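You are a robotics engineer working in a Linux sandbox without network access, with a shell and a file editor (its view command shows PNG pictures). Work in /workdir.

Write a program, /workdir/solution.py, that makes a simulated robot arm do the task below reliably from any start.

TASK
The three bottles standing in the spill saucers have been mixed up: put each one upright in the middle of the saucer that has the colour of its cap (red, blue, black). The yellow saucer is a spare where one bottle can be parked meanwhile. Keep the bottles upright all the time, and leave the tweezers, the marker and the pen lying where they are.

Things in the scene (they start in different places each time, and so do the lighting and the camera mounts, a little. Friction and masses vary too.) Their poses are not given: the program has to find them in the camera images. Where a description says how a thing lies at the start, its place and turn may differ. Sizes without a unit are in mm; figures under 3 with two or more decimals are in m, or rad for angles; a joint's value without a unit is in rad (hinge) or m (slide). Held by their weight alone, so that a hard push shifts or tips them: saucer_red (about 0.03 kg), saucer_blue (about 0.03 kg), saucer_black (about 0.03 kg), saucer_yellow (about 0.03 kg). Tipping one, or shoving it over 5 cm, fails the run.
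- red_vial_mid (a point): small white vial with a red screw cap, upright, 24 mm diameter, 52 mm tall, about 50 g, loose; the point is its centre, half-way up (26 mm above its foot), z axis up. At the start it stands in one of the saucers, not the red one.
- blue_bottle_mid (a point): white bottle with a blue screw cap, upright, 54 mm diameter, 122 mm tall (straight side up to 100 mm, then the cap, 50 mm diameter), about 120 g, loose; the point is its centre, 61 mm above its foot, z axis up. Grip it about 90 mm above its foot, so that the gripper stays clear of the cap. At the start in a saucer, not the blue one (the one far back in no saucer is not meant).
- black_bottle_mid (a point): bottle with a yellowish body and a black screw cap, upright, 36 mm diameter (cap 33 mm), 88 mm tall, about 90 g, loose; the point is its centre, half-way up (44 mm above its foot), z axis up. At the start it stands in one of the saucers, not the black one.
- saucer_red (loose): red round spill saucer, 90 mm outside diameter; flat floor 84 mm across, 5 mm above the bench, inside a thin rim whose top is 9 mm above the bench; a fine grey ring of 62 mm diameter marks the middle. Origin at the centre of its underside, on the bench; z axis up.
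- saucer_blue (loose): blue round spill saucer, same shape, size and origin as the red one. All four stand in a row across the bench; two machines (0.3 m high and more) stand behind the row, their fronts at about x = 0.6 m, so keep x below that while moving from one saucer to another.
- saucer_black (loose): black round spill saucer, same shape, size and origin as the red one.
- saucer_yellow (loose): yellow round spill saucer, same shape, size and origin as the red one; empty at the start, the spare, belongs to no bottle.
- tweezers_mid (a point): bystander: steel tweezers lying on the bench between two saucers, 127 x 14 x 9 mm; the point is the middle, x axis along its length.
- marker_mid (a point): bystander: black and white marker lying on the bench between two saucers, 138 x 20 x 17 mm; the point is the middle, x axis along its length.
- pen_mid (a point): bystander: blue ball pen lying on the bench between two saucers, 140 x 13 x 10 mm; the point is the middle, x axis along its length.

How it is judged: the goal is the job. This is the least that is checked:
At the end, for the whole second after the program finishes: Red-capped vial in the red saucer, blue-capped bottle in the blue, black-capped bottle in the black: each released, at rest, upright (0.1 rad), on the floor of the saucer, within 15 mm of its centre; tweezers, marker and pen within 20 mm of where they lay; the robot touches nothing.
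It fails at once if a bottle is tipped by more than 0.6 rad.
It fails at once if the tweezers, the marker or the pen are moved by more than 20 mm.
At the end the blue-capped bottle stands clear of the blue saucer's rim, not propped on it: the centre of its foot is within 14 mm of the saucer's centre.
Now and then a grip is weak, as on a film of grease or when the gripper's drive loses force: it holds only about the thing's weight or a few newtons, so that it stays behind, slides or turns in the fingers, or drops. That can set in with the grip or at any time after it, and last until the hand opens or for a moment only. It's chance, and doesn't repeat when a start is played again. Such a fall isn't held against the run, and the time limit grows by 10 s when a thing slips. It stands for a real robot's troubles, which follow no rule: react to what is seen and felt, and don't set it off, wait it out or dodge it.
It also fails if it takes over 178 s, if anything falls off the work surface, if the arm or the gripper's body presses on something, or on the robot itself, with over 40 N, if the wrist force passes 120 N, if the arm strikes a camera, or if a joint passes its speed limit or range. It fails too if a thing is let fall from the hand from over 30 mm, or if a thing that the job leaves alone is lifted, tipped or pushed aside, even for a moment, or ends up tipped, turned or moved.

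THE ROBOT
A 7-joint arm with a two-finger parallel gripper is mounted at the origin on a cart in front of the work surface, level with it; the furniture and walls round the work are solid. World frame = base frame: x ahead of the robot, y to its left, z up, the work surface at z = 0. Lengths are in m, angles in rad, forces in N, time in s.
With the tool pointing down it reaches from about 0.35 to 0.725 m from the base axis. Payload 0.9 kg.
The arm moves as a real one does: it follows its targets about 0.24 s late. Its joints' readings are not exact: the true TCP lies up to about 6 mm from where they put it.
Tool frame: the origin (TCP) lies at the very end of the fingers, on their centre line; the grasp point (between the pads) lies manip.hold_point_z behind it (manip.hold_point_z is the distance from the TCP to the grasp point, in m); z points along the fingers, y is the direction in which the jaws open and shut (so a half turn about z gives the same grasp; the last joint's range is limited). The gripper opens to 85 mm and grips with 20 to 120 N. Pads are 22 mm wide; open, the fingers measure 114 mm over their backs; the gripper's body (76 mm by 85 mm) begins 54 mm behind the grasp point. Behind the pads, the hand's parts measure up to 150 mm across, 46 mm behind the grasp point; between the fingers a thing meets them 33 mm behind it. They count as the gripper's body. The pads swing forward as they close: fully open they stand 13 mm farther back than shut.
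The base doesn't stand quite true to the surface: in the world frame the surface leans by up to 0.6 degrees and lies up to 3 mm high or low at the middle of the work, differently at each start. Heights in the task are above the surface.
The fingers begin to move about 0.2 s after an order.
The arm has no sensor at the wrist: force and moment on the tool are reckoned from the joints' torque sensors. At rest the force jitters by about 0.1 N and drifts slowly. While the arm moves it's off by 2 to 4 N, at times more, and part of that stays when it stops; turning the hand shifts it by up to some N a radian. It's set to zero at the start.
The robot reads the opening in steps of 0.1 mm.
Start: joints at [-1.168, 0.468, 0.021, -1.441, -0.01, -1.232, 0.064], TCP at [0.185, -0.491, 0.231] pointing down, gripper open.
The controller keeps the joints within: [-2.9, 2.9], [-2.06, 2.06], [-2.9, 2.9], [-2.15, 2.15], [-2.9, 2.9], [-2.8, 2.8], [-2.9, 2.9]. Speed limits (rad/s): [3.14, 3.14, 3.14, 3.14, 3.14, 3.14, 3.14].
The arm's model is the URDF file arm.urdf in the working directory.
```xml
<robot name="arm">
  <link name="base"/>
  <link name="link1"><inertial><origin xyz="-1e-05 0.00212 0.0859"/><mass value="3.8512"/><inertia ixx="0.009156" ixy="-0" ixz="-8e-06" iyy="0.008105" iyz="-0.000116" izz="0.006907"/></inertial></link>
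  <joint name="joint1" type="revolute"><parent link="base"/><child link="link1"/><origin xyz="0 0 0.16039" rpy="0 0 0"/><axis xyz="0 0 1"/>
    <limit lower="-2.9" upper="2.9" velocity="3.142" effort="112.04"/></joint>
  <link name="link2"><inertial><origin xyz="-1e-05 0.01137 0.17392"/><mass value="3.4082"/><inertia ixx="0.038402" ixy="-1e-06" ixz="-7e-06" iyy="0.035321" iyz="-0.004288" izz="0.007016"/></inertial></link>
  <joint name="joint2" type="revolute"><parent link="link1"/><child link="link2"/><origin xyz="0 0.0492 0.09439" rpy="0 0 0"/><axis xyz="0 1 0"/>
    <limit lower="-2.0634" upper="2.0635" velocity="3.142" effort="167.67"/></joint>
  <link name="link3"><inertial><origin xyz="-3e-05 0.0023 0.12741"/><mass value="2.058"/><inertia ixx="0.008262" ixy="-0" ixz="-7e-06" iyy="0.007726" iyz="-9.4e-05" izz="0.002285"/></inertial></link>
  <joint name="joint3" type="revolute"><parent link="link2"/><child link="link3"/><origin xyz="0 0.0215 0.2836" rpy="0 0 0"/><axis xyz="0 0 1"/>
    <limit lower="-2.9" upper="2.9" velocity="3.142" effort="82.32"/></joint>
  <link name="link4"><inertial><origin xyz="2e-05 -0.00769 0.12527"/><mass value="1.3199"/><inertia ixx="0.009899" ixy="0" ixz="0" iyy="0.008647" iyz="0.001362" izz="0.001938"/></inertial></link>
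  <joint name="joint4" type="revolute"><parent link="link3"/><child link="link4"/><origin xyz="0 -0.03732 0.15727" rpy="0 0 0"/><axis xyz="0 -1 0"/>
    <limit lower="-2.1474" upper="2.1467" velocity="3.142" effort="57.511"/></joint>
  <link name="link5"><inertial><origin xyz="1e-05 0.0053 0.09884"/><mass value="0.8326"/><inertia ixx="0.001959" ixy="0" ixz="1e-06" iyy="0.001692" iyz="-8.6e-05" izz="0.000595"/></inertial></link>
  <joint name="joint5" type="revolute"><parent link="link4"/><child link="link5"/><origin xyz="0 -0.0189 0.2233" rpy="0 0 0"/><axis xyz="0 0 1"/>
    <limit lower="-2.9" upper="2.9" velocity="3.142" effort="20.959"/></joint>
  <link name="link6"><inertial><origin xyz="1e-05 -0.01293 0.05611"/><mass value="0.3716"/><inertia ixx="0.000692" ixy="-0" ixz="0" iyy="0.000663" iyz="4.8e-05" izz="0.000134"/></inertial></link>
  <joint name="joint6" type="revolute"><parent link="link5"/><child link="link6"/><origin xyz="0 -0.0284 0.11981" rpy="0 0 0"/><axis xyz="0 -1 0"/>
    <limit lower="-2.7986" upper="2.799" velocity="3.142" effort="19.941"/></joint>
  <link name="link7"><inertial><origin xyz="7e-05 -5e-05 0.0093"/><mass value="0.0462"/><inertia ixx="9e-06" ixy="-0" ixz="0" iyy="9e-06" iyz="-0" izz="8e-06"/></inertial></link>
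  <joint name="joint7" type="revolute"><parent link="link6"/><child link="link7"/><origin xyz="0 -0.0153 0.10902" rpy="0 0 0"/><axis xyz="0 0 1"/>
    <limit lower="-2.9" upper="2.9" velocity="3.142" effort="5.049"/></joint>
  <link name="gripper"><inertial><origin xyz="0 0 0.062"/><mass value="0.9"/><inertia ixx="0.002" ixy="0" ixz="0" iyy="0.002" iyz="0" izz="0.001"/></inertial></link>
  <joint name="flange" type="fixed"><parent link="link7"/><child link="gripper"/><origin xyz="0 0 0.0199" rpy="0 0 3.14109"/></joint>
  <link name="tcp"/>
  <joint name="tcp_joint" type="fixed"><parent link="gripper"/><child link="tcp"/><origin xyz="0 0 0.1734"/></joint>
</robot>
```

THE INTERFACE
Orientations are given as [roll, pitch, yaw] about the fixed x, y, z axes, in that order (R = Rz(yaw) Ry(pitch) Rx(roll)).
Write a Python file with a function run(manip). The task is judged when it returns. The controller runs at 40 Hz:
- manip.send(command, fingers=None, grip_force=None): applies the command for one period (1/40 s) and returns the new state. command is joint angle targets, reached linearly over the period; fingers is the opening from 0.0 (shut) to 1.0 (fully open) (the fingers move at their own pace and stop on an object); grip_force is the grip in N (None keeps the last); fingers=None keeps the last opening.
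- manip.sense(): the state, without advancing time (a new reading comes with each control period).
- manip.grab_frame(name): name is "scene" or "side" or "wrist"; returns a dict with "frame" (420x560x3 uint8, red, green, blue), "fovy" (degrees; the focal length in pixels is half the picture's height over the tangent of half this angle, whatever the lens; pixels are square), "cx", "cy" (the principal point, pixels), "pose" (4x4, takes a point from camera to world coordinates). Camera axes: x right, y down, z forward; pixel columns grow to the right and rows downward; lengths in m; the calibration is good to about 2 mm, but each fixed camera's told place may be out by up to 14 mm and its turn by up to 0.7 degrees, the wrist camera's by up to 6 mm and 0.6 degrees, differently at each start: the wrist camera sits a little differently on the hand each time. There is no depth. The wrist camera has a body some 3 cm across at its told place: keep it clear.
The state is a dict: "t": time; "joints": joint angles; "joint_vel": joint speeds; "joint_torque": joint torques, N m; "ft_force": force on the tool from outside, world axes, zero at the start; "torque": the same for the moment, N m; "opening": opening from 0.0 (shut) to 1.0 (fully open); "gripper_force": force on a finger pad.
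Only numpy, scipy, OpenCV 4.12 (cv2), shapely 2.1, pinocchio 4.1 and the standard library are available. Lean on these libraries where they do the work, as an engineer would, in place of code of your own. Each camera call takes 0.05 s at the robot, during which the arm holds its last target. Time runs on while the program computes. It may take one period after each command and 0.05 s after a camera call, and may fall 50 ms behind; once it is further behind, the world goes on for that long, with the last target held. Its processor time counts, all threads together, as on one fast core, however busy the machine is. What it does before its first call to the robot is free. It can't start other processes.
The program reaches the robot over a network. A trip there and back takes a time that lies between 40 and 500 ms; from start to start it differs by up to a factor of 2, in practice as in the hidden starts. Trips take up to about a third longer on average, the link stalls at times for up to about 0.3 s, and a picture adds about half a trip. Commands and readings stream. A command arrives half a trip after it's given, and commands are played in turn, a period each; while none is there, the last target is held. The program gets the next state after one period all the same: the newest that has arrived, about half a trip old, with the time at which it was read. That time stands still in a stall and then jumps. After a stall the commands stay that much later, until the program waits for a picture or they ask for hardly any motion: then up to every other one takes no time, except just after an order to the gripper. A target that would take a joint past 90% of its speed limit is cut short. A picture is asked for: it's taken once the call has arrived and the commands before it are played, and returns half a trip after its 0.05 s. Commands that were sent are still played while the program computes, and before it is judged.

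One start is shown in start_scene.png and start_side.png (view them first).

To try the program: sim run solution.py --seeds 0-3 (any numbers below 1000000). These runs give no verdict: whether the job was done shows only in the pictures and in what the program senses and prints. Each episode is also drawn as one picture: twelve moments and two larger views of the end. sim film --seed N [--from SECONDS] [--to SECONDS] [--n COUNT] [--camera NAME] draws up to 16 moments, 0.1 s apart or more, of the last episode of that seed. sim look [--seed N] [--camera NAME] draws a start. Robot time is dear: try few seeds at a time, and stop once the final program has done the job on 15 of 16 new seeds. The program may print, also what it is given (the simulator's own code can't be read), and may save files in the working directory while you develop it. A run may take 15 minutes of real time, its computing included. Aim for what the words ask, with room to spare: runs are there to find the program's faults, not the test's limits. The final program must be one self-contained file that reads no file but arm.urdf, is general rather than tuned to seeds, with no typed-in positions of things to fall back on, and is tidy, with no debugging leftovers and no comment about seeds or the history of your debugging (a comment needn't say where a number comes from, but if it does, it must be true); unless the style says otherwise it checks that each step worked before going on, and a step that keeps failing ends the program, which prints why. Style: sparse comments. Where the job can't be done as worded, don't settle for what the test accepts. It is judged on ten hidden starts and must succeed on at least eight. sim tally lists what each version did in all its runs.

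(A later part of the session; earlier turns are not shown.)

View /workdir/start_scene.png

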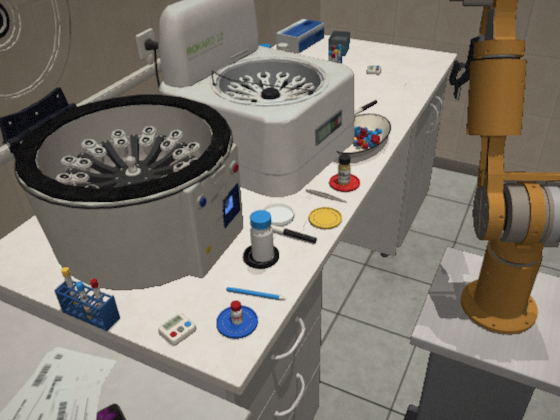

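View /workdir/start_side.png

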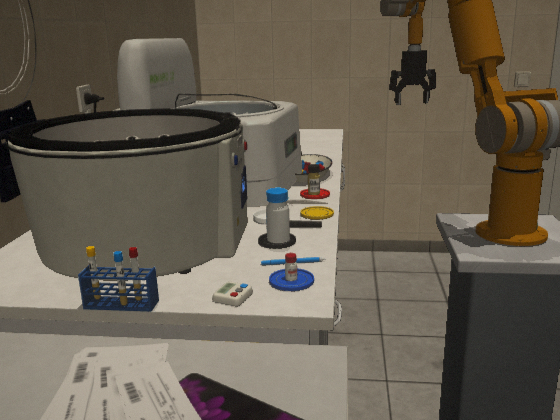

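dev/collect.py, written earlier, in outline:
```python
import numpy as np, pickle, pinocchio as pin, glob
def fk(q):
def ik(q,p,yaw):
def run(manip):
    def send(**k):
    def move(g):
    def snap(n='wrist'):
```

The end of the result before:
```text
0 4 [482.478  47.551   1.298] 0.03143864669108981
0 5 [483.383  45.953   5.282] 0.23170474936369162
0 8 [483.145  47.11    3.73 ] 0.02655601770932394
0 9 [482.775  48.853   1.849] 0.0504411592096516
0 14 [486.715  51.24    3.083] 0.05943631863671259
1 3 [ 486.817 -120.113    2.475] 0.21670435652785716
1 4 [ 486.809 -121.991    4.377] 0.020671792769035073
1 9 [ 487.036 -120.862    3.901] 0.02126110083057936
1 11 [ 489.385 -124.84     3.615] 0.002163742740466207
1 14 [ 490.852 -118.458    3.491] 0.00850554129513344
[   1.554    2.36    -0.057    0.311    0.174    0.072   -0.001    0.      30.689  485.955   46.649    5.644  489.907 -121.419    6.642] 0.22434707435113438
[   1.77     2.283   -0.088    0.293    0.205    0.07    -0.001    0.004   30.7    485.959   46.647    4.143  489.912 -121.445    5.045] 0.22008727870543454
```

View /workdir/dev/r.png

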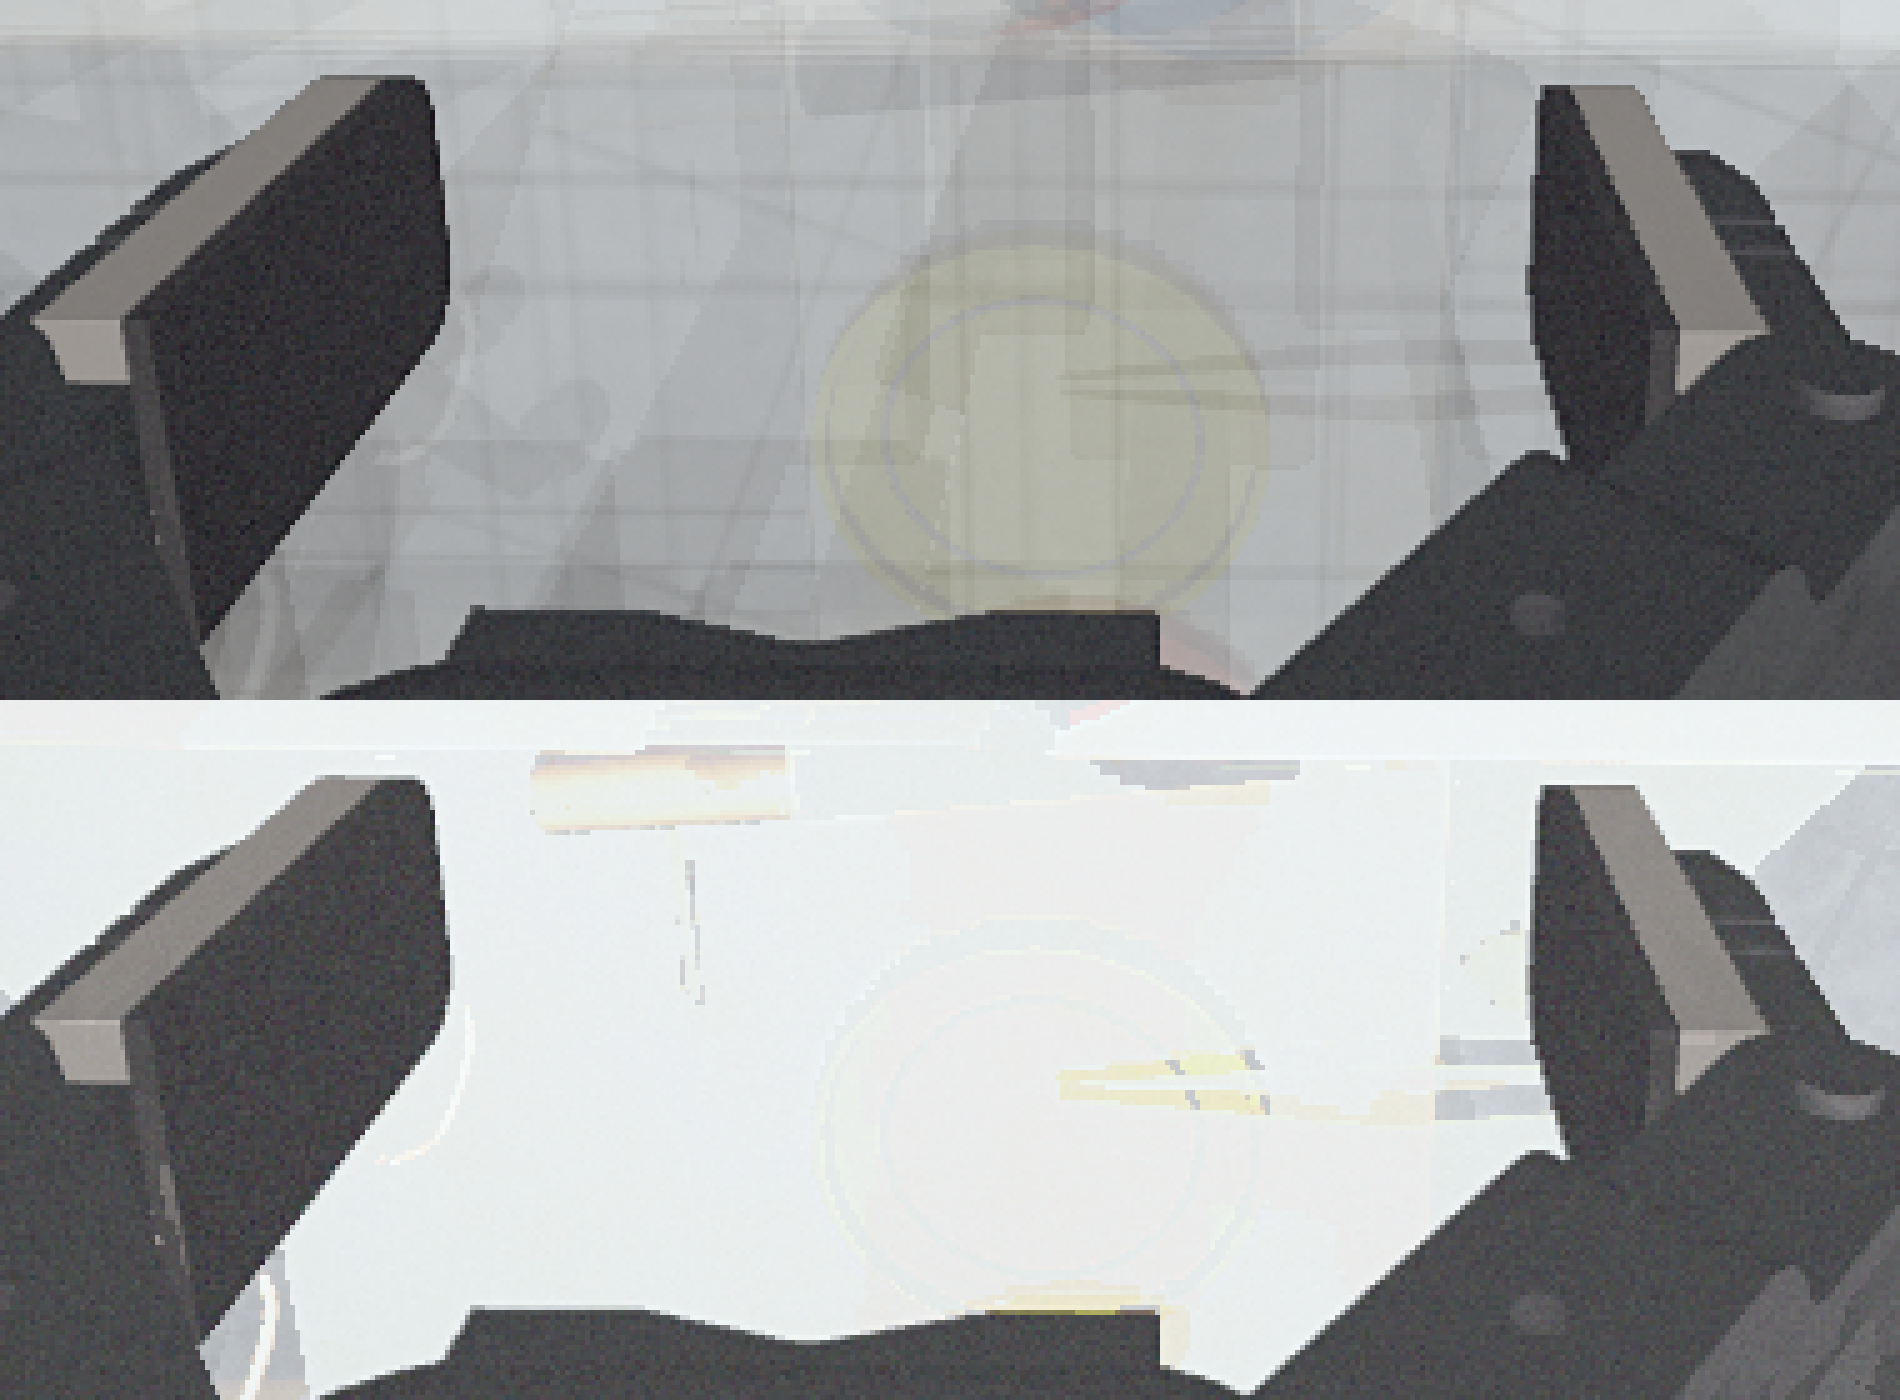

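```bash
cd /workdir; cat >> dev/an2.py <<'E'
op=lambda u,v:(40+u/5-.5,245+v/5-.5); cl=lambda u,v:(50+u/4-.5,225+(v-480)/4-.5)
# strip corners: (side, outer?, rear?, open?)
D=[((-1,1,0,1),op(320,75)),((-1,0,0,1),op(384,75)),((-1,1,1,1),op(32,320)),((-1,0,1,1),op(122,320)),
((1,1,0,1),op(1635,85)),((1,0,0,1),op(1570,85)),((1,1,1,1),op(1769,330)),((1,0,1,1),op(1679,330)),
((-1,1,0,0),cl(695,572)),((-1,0,0,0),cl(743,572)),((1,1,0,0),cl(824,572)),((1,0,0,0),cl(774,572)),
((-1,1,1,0),cl(627,728)),((-1,0,1,0),cl(692,728)),((1,1,1,0),cl(800,731)),((1,0,1,0),cl(729,731))]
def pts(g):
    gap,sil,th,back,xw,tip,L=g
    return np.array([[xw,s*(gap*op_+sil+th*out),tip-back*op_-L*rear] for (s,out,rear,op_),_ in D])/1e3
uv=np.array([d[1] for d in D]); g0=np.array([42.5,1.5,6.35,13,11,0,37.5])
for sg in ([1,1,1,1,.01,.01,.01],[.01,1,1,1,.01,.01,1],[.01,1,1,.01,.01,.01,.01]):
  R=least_squares(lambda x:np.r_[(proj(mount(x),pts(x[6:]))-uv).ravel()/.3,x[3:6]/.4,(x[6:]-g0)/sg],np.r_[np.zeros(6),g0]); print(R.x,R.fun[:32].std()*.3)
X=mount(R.x)
for name,p,ax,val in [('Ltip',op(436,140),1,-.0427),('Ltip',op(448,300),1,-.0427),('Lfar',op(400,390),1,-.0427),('Lfar',op(250,575),1,-.0427),('Rtip',op(1535,150),1,.0427),('Rtip',op(1529,300),1,.0427),('Rfar',op(1548,400),1,.0427)]:
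    r=X[:3,:3]@np.r_[(p-C)/F,1]; print(name,1e3*(X[:3,3]+r*(val-X[ax,3])/r[ax]))
E
python3 dev/an2.py | tail -12
```

```text
[   1.554    2.36    -0.057    0.311    0.174    0.072   -0.001    0.      30.689  485.955   46.649    5.644  489.907 -121.419    6.642] 0.22434707435113438
[   1.77     2.283   -0.088    0.293    0.205    0.07    -0.001    0.004   30.7    485.959   46.647    4.143  489.912 -121.445    5.045] 0.22008727870543454
[  8.142   2.608 -10.878  -0.094   0.338  -0.425  47.11    1.774   5.676  14.804  11.     -0.     37.499] 0.3900450504622501
[ 2.231  0.827  4.217 -0.078  0.296 -0.417 42.5    1.597  5.121 13.354 11.    -0.    33.754] 0.387898129817652
[-0.907 -0.937 -0.986 -0.806  2.179 -0.781 42.511  1.75   5.15  13.01  11.    -0.    37.484] 1.3745178659773971
Ltip [  4.583 -42.7   -11.572]
Ltip [ -8.912 -42.7   -11.91 ]
Lfar [-11.14  -42.7   -21.326]
Lfar [-10.663 -42.7   -43.328]
Rtip [  5.742  42.7   -14.496]
Rtip [ -6.386  42.7   -15.494]
Rfar [ -9.843  42.7   -23.995]
```

```bash
cd /workdir; python3 -c "
import pickle,cv2,numpy as np
o,_=pickle.load(open('dev/c285843.pkl','rb'))
def c(i,u,v,r=50): return cv2.resize((255*(cv2.getRectSubPix(o[i]['frame'],(2*r,2*r),(u+.5,v+.5))[...,::-1]/255)**.7).astype('u1'),(500,500),interpolation=0)
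cv2.imwrite('dev/r.png',np.vstack([np.hstack([c(3,150,130),c(3,340,158),c(5,175,140,60)]),np.hstack([c(9,510,200),c(8,510,165),c(10,238,205,60)])]))"
```

View /workdir/dev/r.png

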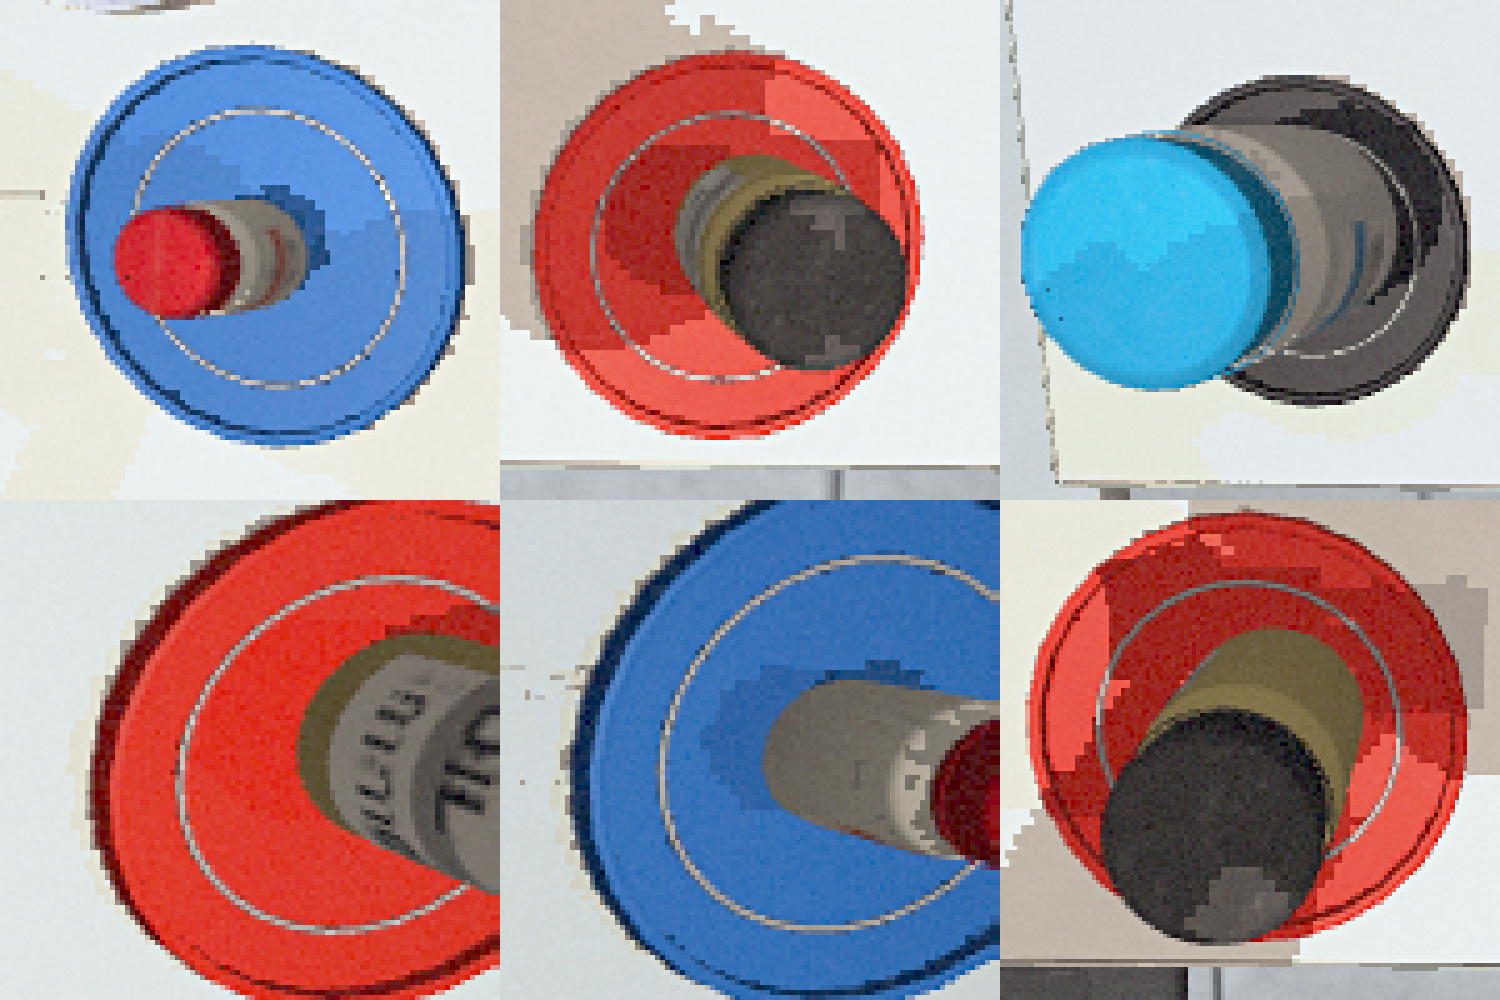

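```bash
cd /workdir; cat > dev/core.py <<'E'
"""Sort three bottles into the saucers that match their caps, using the yellow one as a spare."""
from collections import namedtuple

import cv2
import numpy as np
import pinocchio as pin
from scipy.ndimage import gaussian_filter1d
from scipy.optimize import least_squares

cv2.setNumThreads(1)

RATE = 40
JAW_SPAN = 0.085
FLOOR = 0.005
WORK_AREA = ((0.36, 0.60), (-0.50, 0.50))

# Positions of cylinders are those of the centre of their top face.
Cylinder = namedtuple("Cylinder", "colour radius height")
Fit = namedtuple("Fit", "top cover")
SAUCERS = {c: Cylinder(c, 0.045, 0.009) for c in ("red", "blue", "yellow", "black")}
UP = np.array([0.0, 0.0, 1.0])
ANGLES = np.linspace(0, 2 * np.pi, 72, endpoint=False)
CIRCLE = np.c_[np.cos(ANGLES), np.sin(ANGLES), np.zeros_like(ANGLES)]


class Failure(Exception):
    """The job can't go on."""


def sample(image, pixels):
    pixels = pixels.astype(np.float32)
    return cv2.remap(image, pixels[..., 0], pixels[..., 1], cv2.INTER_LINEAR,
                     borderMode=cv2.BORDER_REPLICATE)


def falling_edges(image, pixels, normals, reach):
    """Place and size of the steepest drop in the image along each normal."""
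    step = 0.25
    offsets = np.arange(-reach - 3, reach + 3, step)
    profiles = sample(image, pixels[:, None] + normals[:, None] * offsets[:, None])
    slopes = gaussian_filter1d(profiles, 0.8 / step, axis=1, order=1)
    pad = int(2.5 / step)
    best = slopes[:, pad:-pad].argmin(axis=1) + pad
    rows = np.arange(len(pixels))
    drops = profiles[rows, best - pad] - profiles[rows, best + pad]
    return pixels + normals * offsets[best, None], drops


class View:
    """A picture and the camera that took it."""

    def __init__(self, shot):
        self.rgb = shot["frame"].astype(np.float32)
        self.pose = np.array(shot["pose"])
        self.focal = self.rgb.shape[0] / 2 / np.tan(np.radians(shot["fovy"]) / 2)
        self.centre = np.array([shot["cx"], shot["cy"]])
        self.maps = {}

    def project(self, points, pose=None):
        pose = self.pose if pose is None else pose
        local = (points - pose[:3, 3]) @ pose[:3, :3]
        return self.centre + self.focal * local[..., :2] / np.maximum(local[..., 2:], 1e-3)

    def likeness(self, colour):
        """How much each pixel looks like the colour, from 0 to 1."""
        if colour not in self.maps:
            r, g, b = cv2.split(self.rgb)
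            high, low = np.maximum(np.maximum(r, g), b), np.minimum(np.minimum(r, g), b)
            if colour == "black":
                value = 1 - (high + 1.5 * (high - low)) / np.percentile(high[::6, ::6], 90)
            elif colour == "red":
                value = (r - np.maximum(g, b)) / (high + 15)
            elif colour == "blue":
                value = (b - r) / (high + 15)
            else:
                value = (np.minimum(r, g) - b - np.abs(r - g) / 2) / (high + 15)
            self.maps[colour] = cv2.GaussianBlur(np.clip(value, 0, 1).astype(np.float32), (0, 0), 0.7)
        return self.maps[colour]

    def search(self, shape, area, z, cell=0.002):
        """Best match for the shape's top face at height z in an area, and its contrast."""
        band = min(0.009, 0.6 * shape.radius)
        n = int((shape.radius + band) / cell) + 2
        axes = [np.arange(low - n * cell, high + (n + 1) * cell, cell) for low, high in area]
        grid = np.stack(np.meshgrid(*axes, [z], indexing="ij"), axis=-1)[:, :, 0]
        plan = sample(self.likeness(shape.colour), self.project(grid))
        beyond = np.hypot(*np.mgrid[-n:n + 1, -n:n + 1]) * cell - shape.radius
        inner = (beyond < -0.001) & (beyond > -0.001 - band)
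        outer = (beyond > 0.002) & (beyond < 0.002 + band)
        score = cv2.filter2D(plan, -1, inner / inner.sum() - outer / outer.sum())[n:-n, n:-n]
        i, j = np.unravel_index(score.argmax(), score.shape)
        return grid[i + n, j + n], float(score[i, j])

    def fit(self, shape, guess, z_spread, reach=0.006):
        """Fit an upright cylinder's outline to colour edges; cover is the share of it found."""
        rim = shape.radius * CIRCLE
        hull = np.vstack([rim, rim - shape.height * UP])
        normals = CIRCLE[:, :2]
        scale = self.focal / np.linalg.norm(guess - self.pose[:3, 3])
        spread = np.array([0.02, 0.02, z_spread])
        tolerance = max(1.0, 0.0006 * scale)

        def misses(top):
            return (normals @ self.project(top + hull).T).max(axis=1) - (normals * edges).sum(axis=1)

        def residuals(top):
            m = misses(top)[seen] / (tolerance / 2)
            return np.r_[m / np.sqrt(1 + np.abs(m) + (m / 3) ** 2), (top - guess) / spread]

        top = np.array(guess, float)
        for width in (reach, reach / 2, reach / 4):
            pixels = self.project(top + hull)
            outline = pixels[(normals @ pixels.T).argmax(axis=1)]
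            edges, drops = falling_edges(self.likeness(shape.colour), outline, normals,
                                         max(2.0, width * scale))
            seen = drops > 0.13
            top = least_squares(residuals, top, x_scale=1e-3, max_nfev=12).x
        return Fit(top, float(np.mean(seen & (np.abs(misses(top)) < tolerance))))


def around(point, reach):
    return [(c - reach, c + reach) for c in point[:2]]


class Arm:
    """Straight-line motion of the TCP, with the tool pointing down."""

    MOVING_JOINTS = [0, 1, 3, 4, 5, 6]

    def __init__(self, manip):
        self.model = pin.buildModelFromUrdf("arm.urdf")
        self.data = self.model.createData()
        self.frame = self.model.getFrameId("tcp")
        self.manip = manip
        self.state = manip.sense()
        self.joints = np.array(self.state["joints"])
        pose = self.pose()
        self.target = pose[:3, 3]
        self.yaw = np.arctan2(pose[1, 0], pose[0, 0])

    def pose(self, joints=None):
        joints = self.state["joints"] if joints is None else joints
        pin.framesForwardKinematics(self.model, self.data, np.asarray(joints))
        return self.data.oMf[self.frame].homogeneous.copy()

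    def step(self, target, yaw):
        rotation = pin.rpy.rpyToMatrix(np.pi, 0.0, yaw)
        joints = self.joints.copy()
        for _ in range(10):
            pose = self.pose(joints)
            error = np.r_[target - pose[:3, 3], pin.log3(rotation @ pose[:3, :3].T)]
            if np.abs(error).max() < 1e-5:
                break
            jacobian = pin.computeFrameJacobian(self.model, self.data, joints, self.frame,
                                                pin.LOCAL_WORLD_ALIGNED)
            joints[self.MOVING_JOINTS] += np.linalg.solve(jacobian[:, self.MOVING_JOINTS], error)
        if np.abs(error).max() > 1e-4 or np.any(np.abs(joints) > self.model.upperPositionLimit - 0.02):
            raise Failure(f"the arm can't reach {np.round(target, 3)}")
        self.joints, self.target, self.yaw = joints, np.array(target), yaw
        self.state = self.manip.send(joints)

    def hold(self, seconds):
        for _ in range(round(seconds * RATE)):
            self.state = self.manip.send(self.joints)

    def move(self, *waypoints, speed=0.25, ramp=0.5, yaw=None, stop=None):
        """Follow the waypoints with rounded corners; False if stop() cut the move short."""
        yaw = self.yaw if yaw is None else yaw
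        corners = np.array([np.r_[self.target, self.yaw]] + [np.r_[w, yaw] for w in waypoints])
        legs = np.linalg.norm(np.diff(corners, axis=0) * [1, 1, 1, 0.2], axis=1)
        along = np.r_[0, np.cumsum(legs + 1e-9)]
        ticks = np.linspace(0, along[-1], int(along[-1] / speed * RATE) + 2)
        window = np.hanning(round(ramp * RATE) + 2)[1:-1]
        path = [np.convolve(np.pad(np.interp(ticks, along, c), len(window) - 1, "edge"),
                            window / window.sum(), "valid") for c in corners.T]
        for point in np.transpose(path):
            self.step(point[:3], point[3])
            if stop and stop():
                return False
        return True
E
cat > dev/calib_tail.py <<'E'

import pickle
def run(manip):
    arm=Arm(manip); out=[]
    def snap(tag,n='wrist'):
        arm.hold(.6); f=manip.grab_frame(n); f['state']=manip.sense(); f['qc']=arm.joints; f['tag']=tag; out.append(f); return View(f)
    v=snap('scene','scene'); S={}
    for c,s in SAUCERS.items():
        S[c],sc=v.search(s,WORK_AREA,.006,.003); print(c,S[c].round(3),round(sc,2))
    snap('start')
    for c in sorted(S,key=lambda c:S[c][1]):
        arm.move(np.r_[S[c][:2]+[-.02,.016],.18],yaw=0); v=snap(c)
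        g,sc=v.search(SAUCERS[c],around(S[c],.04),.009); f=v.fit(SAUCERS[c],g,.01); S[c]=f.top; print(c,round(sc,2),f)
    p=np.r_[S['yellow'][:2],.18]
    for yaw in (1.5,-1.5,0): arm.move(p,yaw=yaw,speed=.35); snap('yaw')
    arm.move(p-.1*UP); snap('low')
    manip.send(arm.joints,fingers=0,grip_force=20); arm.hold(.7); snap('shut')
    p[2]=S['yellow'][2]-.004; arm.move(p+.010*UP,speed=.1); arm.hold(.8); f0=arm.state['ft_force'][2]; log=[]
    def stop():
        log.append((arm.state['t'],arm.target[2],arm.pose()[2,3],arm.state['ft_force'][2])); return log[-1][3]-f0>4
    arm.move(p-.01*UP,speed=.003,ramp=.1,stop=stop); arm.move(arm.target+.008*UP,speed=.008,ramp=.1,stop=lambda:stop() and False); arm.move(p+.05*UP,stop=lambda:stop() and False)
    pickle.dump((out,S,np.array(log)),open('dev/k%d.pkl'%out[0]['frame'].sum(),'wb'))
E
cat dev/core.py dev/calib_tail.py > dev/calib.py
cat > dev/t1.py <<'E'
import sys,pickle,time; sys.path.insert(0,'dev'); from core import *
o,_=pickle.load(open('dev/c285843.pkl','rb'))
for f in (pickle.load(open('dev/probe.pkl','rb'))['scene'],o[0]):
  v=View(f); S={}
  for c,s in SAUCERS.items(): S[c],sc=v.search(s,WORK_AREA,.006,.003); print(c,S[c].round(3),round(sc,2))
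for c in S:
  for i in range(3,12):
    v=View(o[i]); t=time.time(); g,sc=v.search(SAUCERS[c],around(S[c],.04),.009)
    if sc>.2: f=v.fit(SAUCERS[c],g,.01); print(c,i,round(sc,2),(f.top*1e3).round(1),round(f.cover,2),round(time.time()-t,3))
E
python3 dev/t1.py
```

```text
red [ 0.453 -0.362  0.006] 0.39
blue [0.474 0.061 0.006] 0.38
yellow [0.477 0.337 0.006] 0.29
black [ 0.459 -0.104  0.006] 0.48
red [ 0.48  -0.347  0.006] 0.4
blue [ 0.51  -0.134  0.006] 0.37
yellow [0.504 0.037 0.006] 0.37
black [0.495 0.337 0.006] 0.54
red 3 0.63 [ 454.7 -329.9    5.1] 1.0 0.014
red 4 0.49 [ 455.2 -332.7   10.5] 0.61 0.014
red 9 0.52 [ 454.7 -332.6    7.7] 0.65 0.013
red 10 0.59 [ 454.9 -328.     5.5] 0.9 0.011
blue 3 0.65 [ 486.4 -118.1    0.7] 1.0 0.01
blue 4 0.65 [ 486.4 -123.6    3.2] 1.0 0.009
blue 8 0.47 [ 486.8 -125.5    6.7] 0.64 0.011
blue 9 0.66 [ 486.7 -120.9    5.6] 1.0 0.009
blue 10 0.46 [ 486.3 -115.2    3.6] 0.51 0.011
blue 11 0.67 [ 489.5 -125.8    4.5] 1.0 0.009
yellow 3 0.5 [482.7  52.1   4.3] 0.61 0.012
yellow 4 0.57 [482.5  47.8   3.9] 1.0 0.009
yellow 5 0.7 [482.8  41.9   2.3] 1.0 0.01
yellow 6 0.7 [482.7  41.9   2.2] 1.0 0.011
yellow 8 0.56 [482.9  46.8   6.2] 1.0 0.009
yellow 9 0.68 [481.7  52.    1.1] 0.97 0.01
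yellow 11 0.41 [485.4  45.5   7.1] 0.6 0.012
black 4 0.38 [475.9 354.4  -9.1] 0.32 0.012
black 5 0.52 [477.5 341.2   4.3] 0.76 0.01
black 6 0.51 [477.4 341.3   4.1] 0.76 0.01
black 7 0.42 [478.  341.1   5.8] 0.65 0.01
black 8 0.5 [475.  350.3  -3.5] 0.44 0.013
```

```bash
cd /workdir; sim run dev/calib.py --seeds 9-13; ls dev; python3 -c "
import pickle,glob,cv2,numpy as np
R=[]
for fn in sorted(glob.glob('dev/k*.pkl')):
    o,S,l=pickle.load(open(fn,'rb')); R.append(np.hstack([cv2.resize(f['frame'][...,::-1],None,fx=.7,fy=.7) for f in o[1:6]]))
cv2.imwrite('dev/r.png',np.vstack(R)); np.set_printoptions(precision=2,suppress=True); print((l*[1,1e3,1e3,1])[::4])"
```

View /workdir/dev/r.png

```text
seed 9: ran (34.29 s)
  peaks (forces smoothed over 0.04 s; joint_speed as a share of its limit): {'wrist_N': 18.06, 'joint_speed': 0.53}
  printed:
    red [0.465 0.361 0.006] 0.54
    blue [0.483 0.091 0.006] 0.52
    yellow [ 0.468 -0.116  0.006] 0.31
    black [ 0.474 -0.329  0.006] 0.52
    black 0.39 Fit(top=array([ 0.4806523 , -0.35589335,  0.0085511 ]), cover=0.6805555555555556)
    yellow 0.51 Fit(top=array([ 0.47270506, -0.14014614,  0.00621066]), cover=1.0)
    blue 0.5 Fit(top=array([0.49208259, 0.06769679, 0.00583597]), cover=1.0)
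    red 0.54 Fit(top=array([0.4762685 , 0.34011048, 0.00507612]), cover=1.0)
seed 10: ran (34.11 s)
  peaks (forces smoothed over 0.04 s; joint_speed as a share of its limit): {'wrist_N': 14.6, 'joint_speed': 0.53}
  printed:
    red [0.51  0.082 0.006] 0.35
    blue [ 0.483 -0.122  0.006] 0.34
    yellow [ 0.486 -0.332  0.006] 0.24
    black [0.489 0.331 0.006] 0.48
    yellow 0.59 Fit(top=array([ 0.48145858, -0.34113386,  0.00166148]), cover=1.0)
    blue 0.64 Fit(top=array([ 0.47713237, -0.1275514 ,  0.00283419]), cover=1.0)
    red 0.67 Fit(top=array([0.50544556, 0.0756844 , 0.00363867]), cover=1.0)
    black 0.42 Fit(top=array([0.48324084, 0.3250621 , 0.00460257]), cover=0.6527777777777778)
seed 11: ran (33.53 s)
  peaks (forces smoothed over 0.04 s; joint_speed as a share of its limit): {'wrist_N': 19.54, 'joint_speed': 0.53}
  printed:
    red [ 0.474 -0.116  0.006] 0.45
    blue [ 0.474 -0.347  0.006] 0.47
    yellow [0.477 0.061 0.006] 0.31
    black [0.513 0.262 0.006] 0.54
    blue 0.71 Fit(top=array([ 4.65812634e-01, -3.54220713e-01,  1.64681719e-04]), cover=1.0)
    red 0.59 Fit(top=array([ 4.70628392e-01, -1.24155310e-01, -2.54101323e-04]), cover=0.9166666666666666)
    yellow 0.63 Fit(top=array([ 0.47725068,  0.05128337, -0.00077089]), cover=1.0)
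    black 0.47 Fit(top=array([ 0.51701465,  0.25252242, -0.00086462]), cover=0.6388888888888888)
seed 12: ran (35.04 s)
  peaks (forces smoothed over 0.04 s; joint_speed as a share of its limit): {'wrist_N': 13.75, 'joint_speed': 0.53}
  printed:
    red [ 0.471 -0.182  0.006] 0.36
    blue [0.477 0.298 0.006] 0.57
    yellow [ 0.471 -0.368  0.006] 0.34
    black [0.498 0.001 0.006] 0.59
    yellow 0.66 Fit(top=array([ 0.46520874, -0.35845286,  0.01065184]), cover=1.0)
    red 0.71 Fit(top=array([ 0.46414386, -0.17520039,  0.00985519]), cover=1.0)
    black 0.38 Fit(top=array([0.49572574, 0.00246386, 0.00968989]), cover=0.6388888888888888)
    blue 0.69 Fit(top=array([0.47709567, 0.29659312, 0.00751459]), cover=1.0)
seed 13: ran (35.29 s)
  peaks (forces smoothed over 0.04 s; joint_speed as a share of its limit): {'wrist_N': 19.57, 'joint_speed': 0.54}
  printed:
    red [ 0.483 -0.122  0.006] 0.48
    blue [ 0.477 -0.311  0.006] 0.48
    yellow [0.525 0.1   0.006] 0.28
    black [0.501 0.277 0.006] 0.6
    blue 0.57 Fit(top=array([ 0.47838075, -0.31350428,  0.00705964]), cover=1.0)
    red 0.6 Fit(top=array([ 0.48486915, -0.12601657,  0.00791793]), cover=1.0)
    yellow 0.47 Fit(top=array([0.52893691, 0.0937949 , 0.00762409]), cover=1.0)
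    black 0.35 Fit(top=array([0.50551318, 0.27087718, 0.0092502 ]), cover=0.6666666666666666)
seed 9 drawn, picture: /workdir/pics/film_10_9.png
seed 10 drawn, picture: /workdir/pics/film_10_10.png
seed 11 drawn, picture: /workdir/pics/film_10_11.png
seed 12 drawn, picture: /workdir/pics/film_10_12.png
seed 13 drawn, picture: /workdir/pics/film_10_13.png
5 run
an.py
an2.py
c285843.pkl
calib.py
calib_tail.py
collect.py
core.py
k74516819.pkl
k77128234.pkl
k78734886.pkl
k87430155.pkl
k88891167.pkl
m.png
m0.png
mont.py
probe.pkl
probe.py
r.png
rect.py
t1.py
[[28.85  7.66  7.98  1.23]
 [28.97  7.47  7.83  1.16]
 [29.03  7.17  7.78  1.16]
 [29.15  6.87  7.72  1.2 ]
 [29.21  6.58  7.7   1.2 ]
 [29.38  6.28  7.64  1.27]
 [29.44  5.98  7.58  1.21]
 [29.51  5.68  7.47  1.31]
 [29.68  5.38  7.03  1.25]
 [29.77  5.08  6.72  1.12]
 [29.88  4.78  6.42  1.11]
 [29.98  4.48  6.12  1.19]
 [30.07  4.18  5.83  1.16]
 [30.18  3.88  5.55  1.11]
 [30.27  3.58  5.26  1.31]
 [30.35  3.28  5.03  1.18]
 [30.47  2.98  4.66  1.31]
 [30.57  2.68  4.49  3.98]
 [30.67  2.38  4.47  5.15]
 [30.76  2.43  4.43  8.08]
 [30.86  3.18  4.42  9.97]
 [30.98  3.96  4.4  12.19]
 [31.03  4.74  4.39 13.46]
 [31.16  5.53  4.37 15.55]
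 [31.27  6.31  4.37 15.52]
 [31.36  7.09  4.37 15.46]
 [31.45  7.87  4.37 15.48]
 [31.51  8.65  4.37 15.44]
 [31.67  9.43  4.37 15.16]
 [31.77 10.18  4.38 14.01]
 [31.87 10.32  4.39 12.67]
 [31.95 11.56  4.44  7.58]
 [32.07 18.24  4.53  1.49]
 [32.12 30.65  4.82  0.89]
 [32.27 42.07  7.3   0.16]
 [32.38 47.04  8.7  -0.32]
 [32.48 47.66 10.76 -1.1 ]]
```

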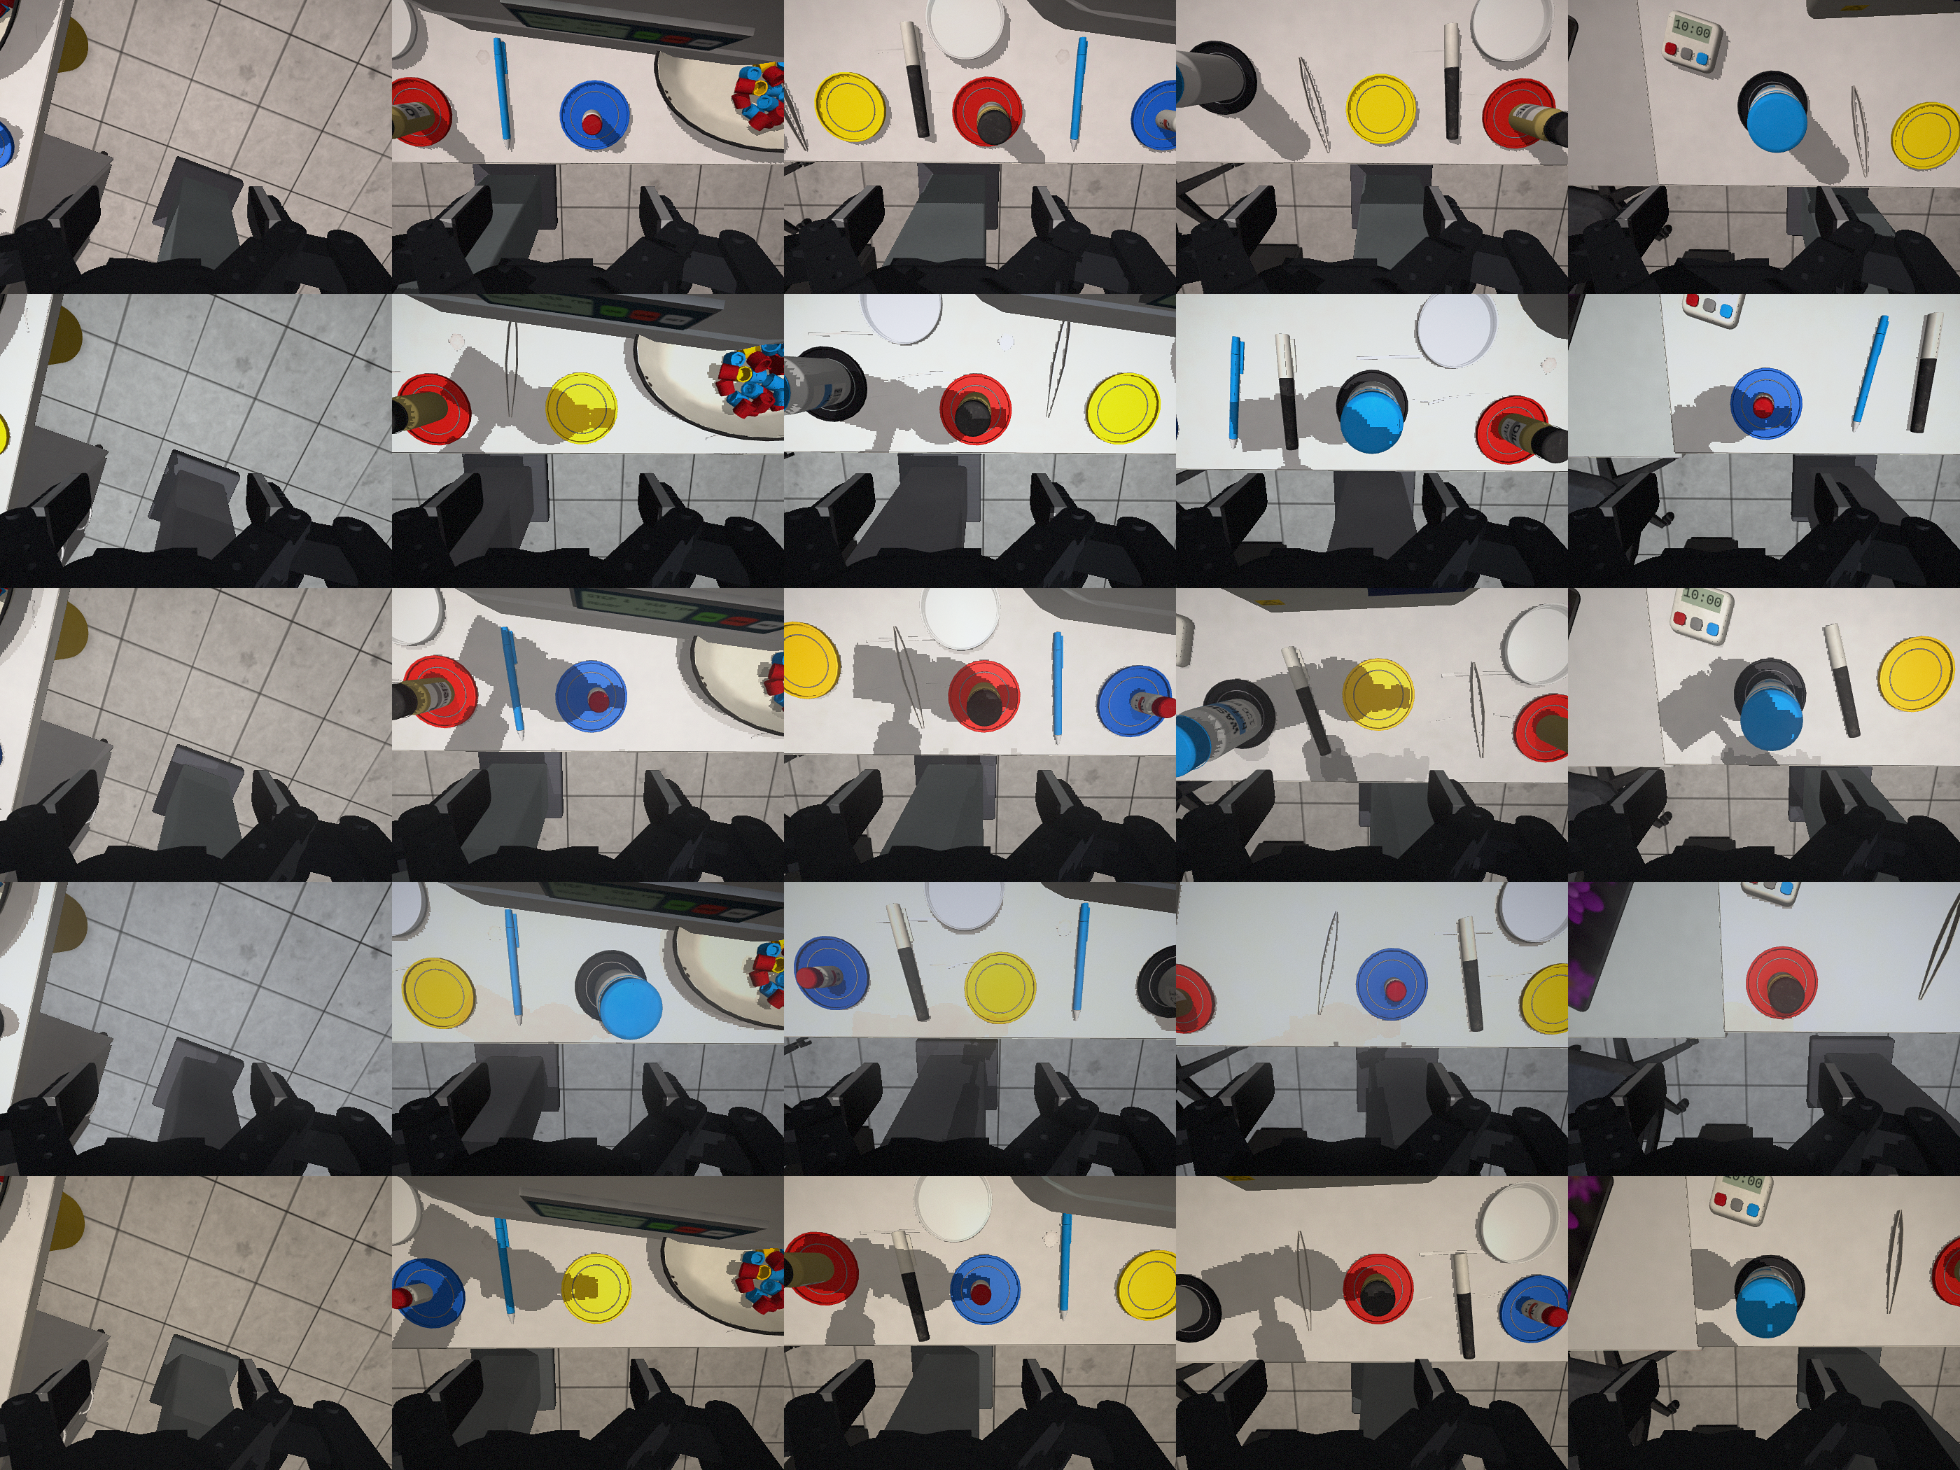

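```bash
cd /workdir; cat > dev/mountcal.py <<'E'


# Edges of the open pads as the wrist camera sees them, in mm in the tool frame:
# the two ends, and a direction from the edge's light side to its dark side.
PAD_EDGES = [
    ((11, -44.1, -17), (11, -44.1, -44), (0, 1, 0)),
    ((11, 44.1, -17), (11, 44.1, -44), (0, -1, 0)),
    ((11, -43.5, -13.4), (11, -48, -13.4), (0, 0, -1)),
    ((11, 43.5, -13.4), (11, 48, -13.4), (0, 0, -1)),
    ((6, -42.7, -13.4), (-6, -42.7, -13.4), (0, -1, 0)),
    ((6, 42.7, -13.4), (-6, 42.7, -13.4), (0, 1, 0)),
    ((-10.8, -42.7, -20), (-10.8, -42.7, -42), (1, 0, 0)),
]


def find_mount(views, told):
    """Wrist camera pose in the tool frame, from the open pads in several pictures."""
    image = np.log(np.mean([v.rgb[..., 1] for v in views], axis=0) + 10)
    image = cv2.GaussianBlur(image, (0, 0), 0.7)
    project = views[0].project
    points = np.array([np.linspace(a, b, 10) for a, b, _ in PAD_EDGES]) / 1000
    pixels = project(points, told)
    darker = project(points + np.array([[d] for _, _, d in PAD_EDGES]) / 1000, told) - pixels
    normals = np.gradient(pixels, axis=1)[..., ::-1] * [1, -1]
    normals *= (normals * darker).sum(axis=-1, keepdims=True)
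    points, normals = points.reshape(-1, 3), normals.reshape(-1, 2)
    normals /= np.linalg.norm(normals, axis=1, keepdims=True)

    shifts = np.mgrid[-8:8.1:0.67, -8:8.1:0.67, -6:6.1:1.5].reshape(3, -1).T / 1000
    pixels = project(points - shifts[:, None], told)
    contrast = sample(image, pixels - 1.5 * normals) - sample(image, pixels + 1.5 * normals)
    change = np.r_[shifts[np.minimum(contrast, 0.6).sum(axis=1).argmax()], 0, 0, 0]

    def mount(change):
        pose = told.copy()
        pose[:3, 3] += change[:3]
        pose[:3, :3] = pin.exp3(change[3:]) @ told[:3, :3]
        return pose

    def misses(change):
        return ((project(points, mount(change)) - edges) * normals).sum(axis=1)

    for reach in (4, 2):
        edges, drops = falling_edges(image, project(points, mount(change)), normals, reach)
        seen = drops > 0.15
        change = least_squares(lambda c: np.r_[misses(c)[seen] / 0.8, c / 0.004], change,
                               loss="soft_l1", x_scale=1e-3).x
    if np.mean(seen & (np.abs(misses(change)) < 1.5)) < 0.65:
        raise Failure("the finger pads weren't found in the wrist pictures")
    return mount(change)
E
cat > dev/t2.py <<'E'
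import sys,pickle,time,glob
exec(open('dev/core.py').read()+open('dev/mountcal.py').read().replace("    return mount(change)","    print('miss',misses(change).reshape(-1,10).mean(1),'drop',drops.reshape(-1,10).mean(1),'\\n chg',change*1e3);return mount(change)"))
sys.path.insert(0,'dev'); from collect import fk
np.set_printoptions(precision=2,suppress=True,linewidth=200)
for fn in sorted(glob.glob('dev/k*.pkl')):
    o,S,l=pickle.load(open(fn,'rb')); V=[View(f) for f in o]
    told=np.linalg.inv(fk(o[-1]['state']['joints']))@o[-1]['pose']
    t=time.time(); M=find_mount(V[1:6],told); t=time.time()-t
    for v in V: v.pose=v.pose@np.linalg.inv(told)@M
    i=np.argmax(l[:,3]-l[20,3]>3); zt=l[i,2]+.004
    P=np.array([v.fit(SAUCERS['yellow']._replace(height=.006),v.search(SAUCERS['yellow'],around(S['yellow'],.02),.009)[0],.01).top for v in V[6:10]])*1e3
    P[:,:2]-=P[:2,:2].mean(0); P[:,2]-=zt*1e3
    print(' t',round(t,3),'touch',round(zt*1e3,1),*P)
    print('   z', [(f['tag'],round(v.fit(SAUCERS[f['tag']]._replace(height=.006),S[f['tag']],.01).top[2]*1e3,1)) for f,v in zip(o[2:6],V[2:6])])
E
python3 dev/t2.py
```

```text
miss [ 1.11  0.76 -1.61 -0.51  0.9   0.54 -0.28] drop [1.41 1.32 1.28 0.97 1.9  1.45 1.68] 
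 chg [ 1.08 -2.14 -4.96  4.29 47.45 -5.68]
 t 0.039 touch 5.0 [ 0.46  9.65 -4.92] [-0.46 -9.65 -5.91] [ 9.06 -0.47 -4.81] [ 4.53 -0.12 -4.2 ]
   z [('blue', np.float64(-57.0)), ('red', np.float64(-52.3)), ('yellow', np.float64(-56.8)), ('black', np.float64(2.1))]
miss [ 1.3   0.94 -1.25 -0.35  0.88  0.77 -0.44] drop [1.3  1.23 1.45 1.14 1.85 1.97 1.58] 
 chg [-5.62 -0.52  1.46 -1.21 49.92 -1.46]
 t 0.029 touch 10.4 [-1.05 10.04 -4.95] [  1.05 -10.04  -5.34] [ 9.33  0.93 -5.32] [ 4.61  0.57 -4.64]
   z [('yellow', np.float64(6.0)), ('red', np.float64(5.3)), ('black', np.float64(6.0)), ('blue', np.float64(3.3))]
miss [ 1.24  0.88 -1.09 -0.34  0.87  0.63 -0.29] drop [0.85 0.76 0.88 0.75 1.22 1.17 1.36] 
 chg [-2.53 -3.68  0.37  1.68 41.74 -3.98]
 t 0.022 touch 8.4 [ 0.32  9.87 -4.36] [-0.32 -9.87 -5.35] [ 9.32 -0.38 -4.51] [ 4.63  0.01 -3.87]
   z [('blue', np.float64(4.5)), ('red', np.float64(5.2)), ('yellow', np.float64(5.3)), ('black', np.float64(7.3))]
miss [ 1.16  0.83 -0.99 -0.32  0.82  0.69 -0.26] drop [0.84 0.65 0.59 0.54 1.13 1.   1.34] 
 chg [-2.15 -3.11 -0.3   0.18 36.03 -1.31]
 t 0.02 touch 8.2 [-0.04  8.67 -4.72] [ 0.04 -8.67 -5.6 ] [ 8.11 -0.05 -4.94] [ 3.83  0.08 -4.38]
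   z [('black', np.float64(7.6)), ('yellow', np.float64(4.6)), ('blue', np.float64(4.5)), ('red', np.float64(3.8))]
miss [ 1.06  0.71 -1.47 -0.27  0.81  0.64 -0.31] drop [1.31 1.27 1.25 1.06 1.69 1.55 1.49] 
 chg [ 0.26  2.84 -5.11 -2.76 42.3   1.95]
 t 0.021 touch 8.5 [-0.84  8.71 -5.76] [ 0.84 -8.71 -5.28] [ 8.16  0.76 -4.97] [ 4.14  0.5  -3.94]
   z [('yellow', np.float64(-53.0)), ('blue', np.float64(-52.7)), ('red', np.float64(-51.3)), ('black', np.float64(7.6))]
```

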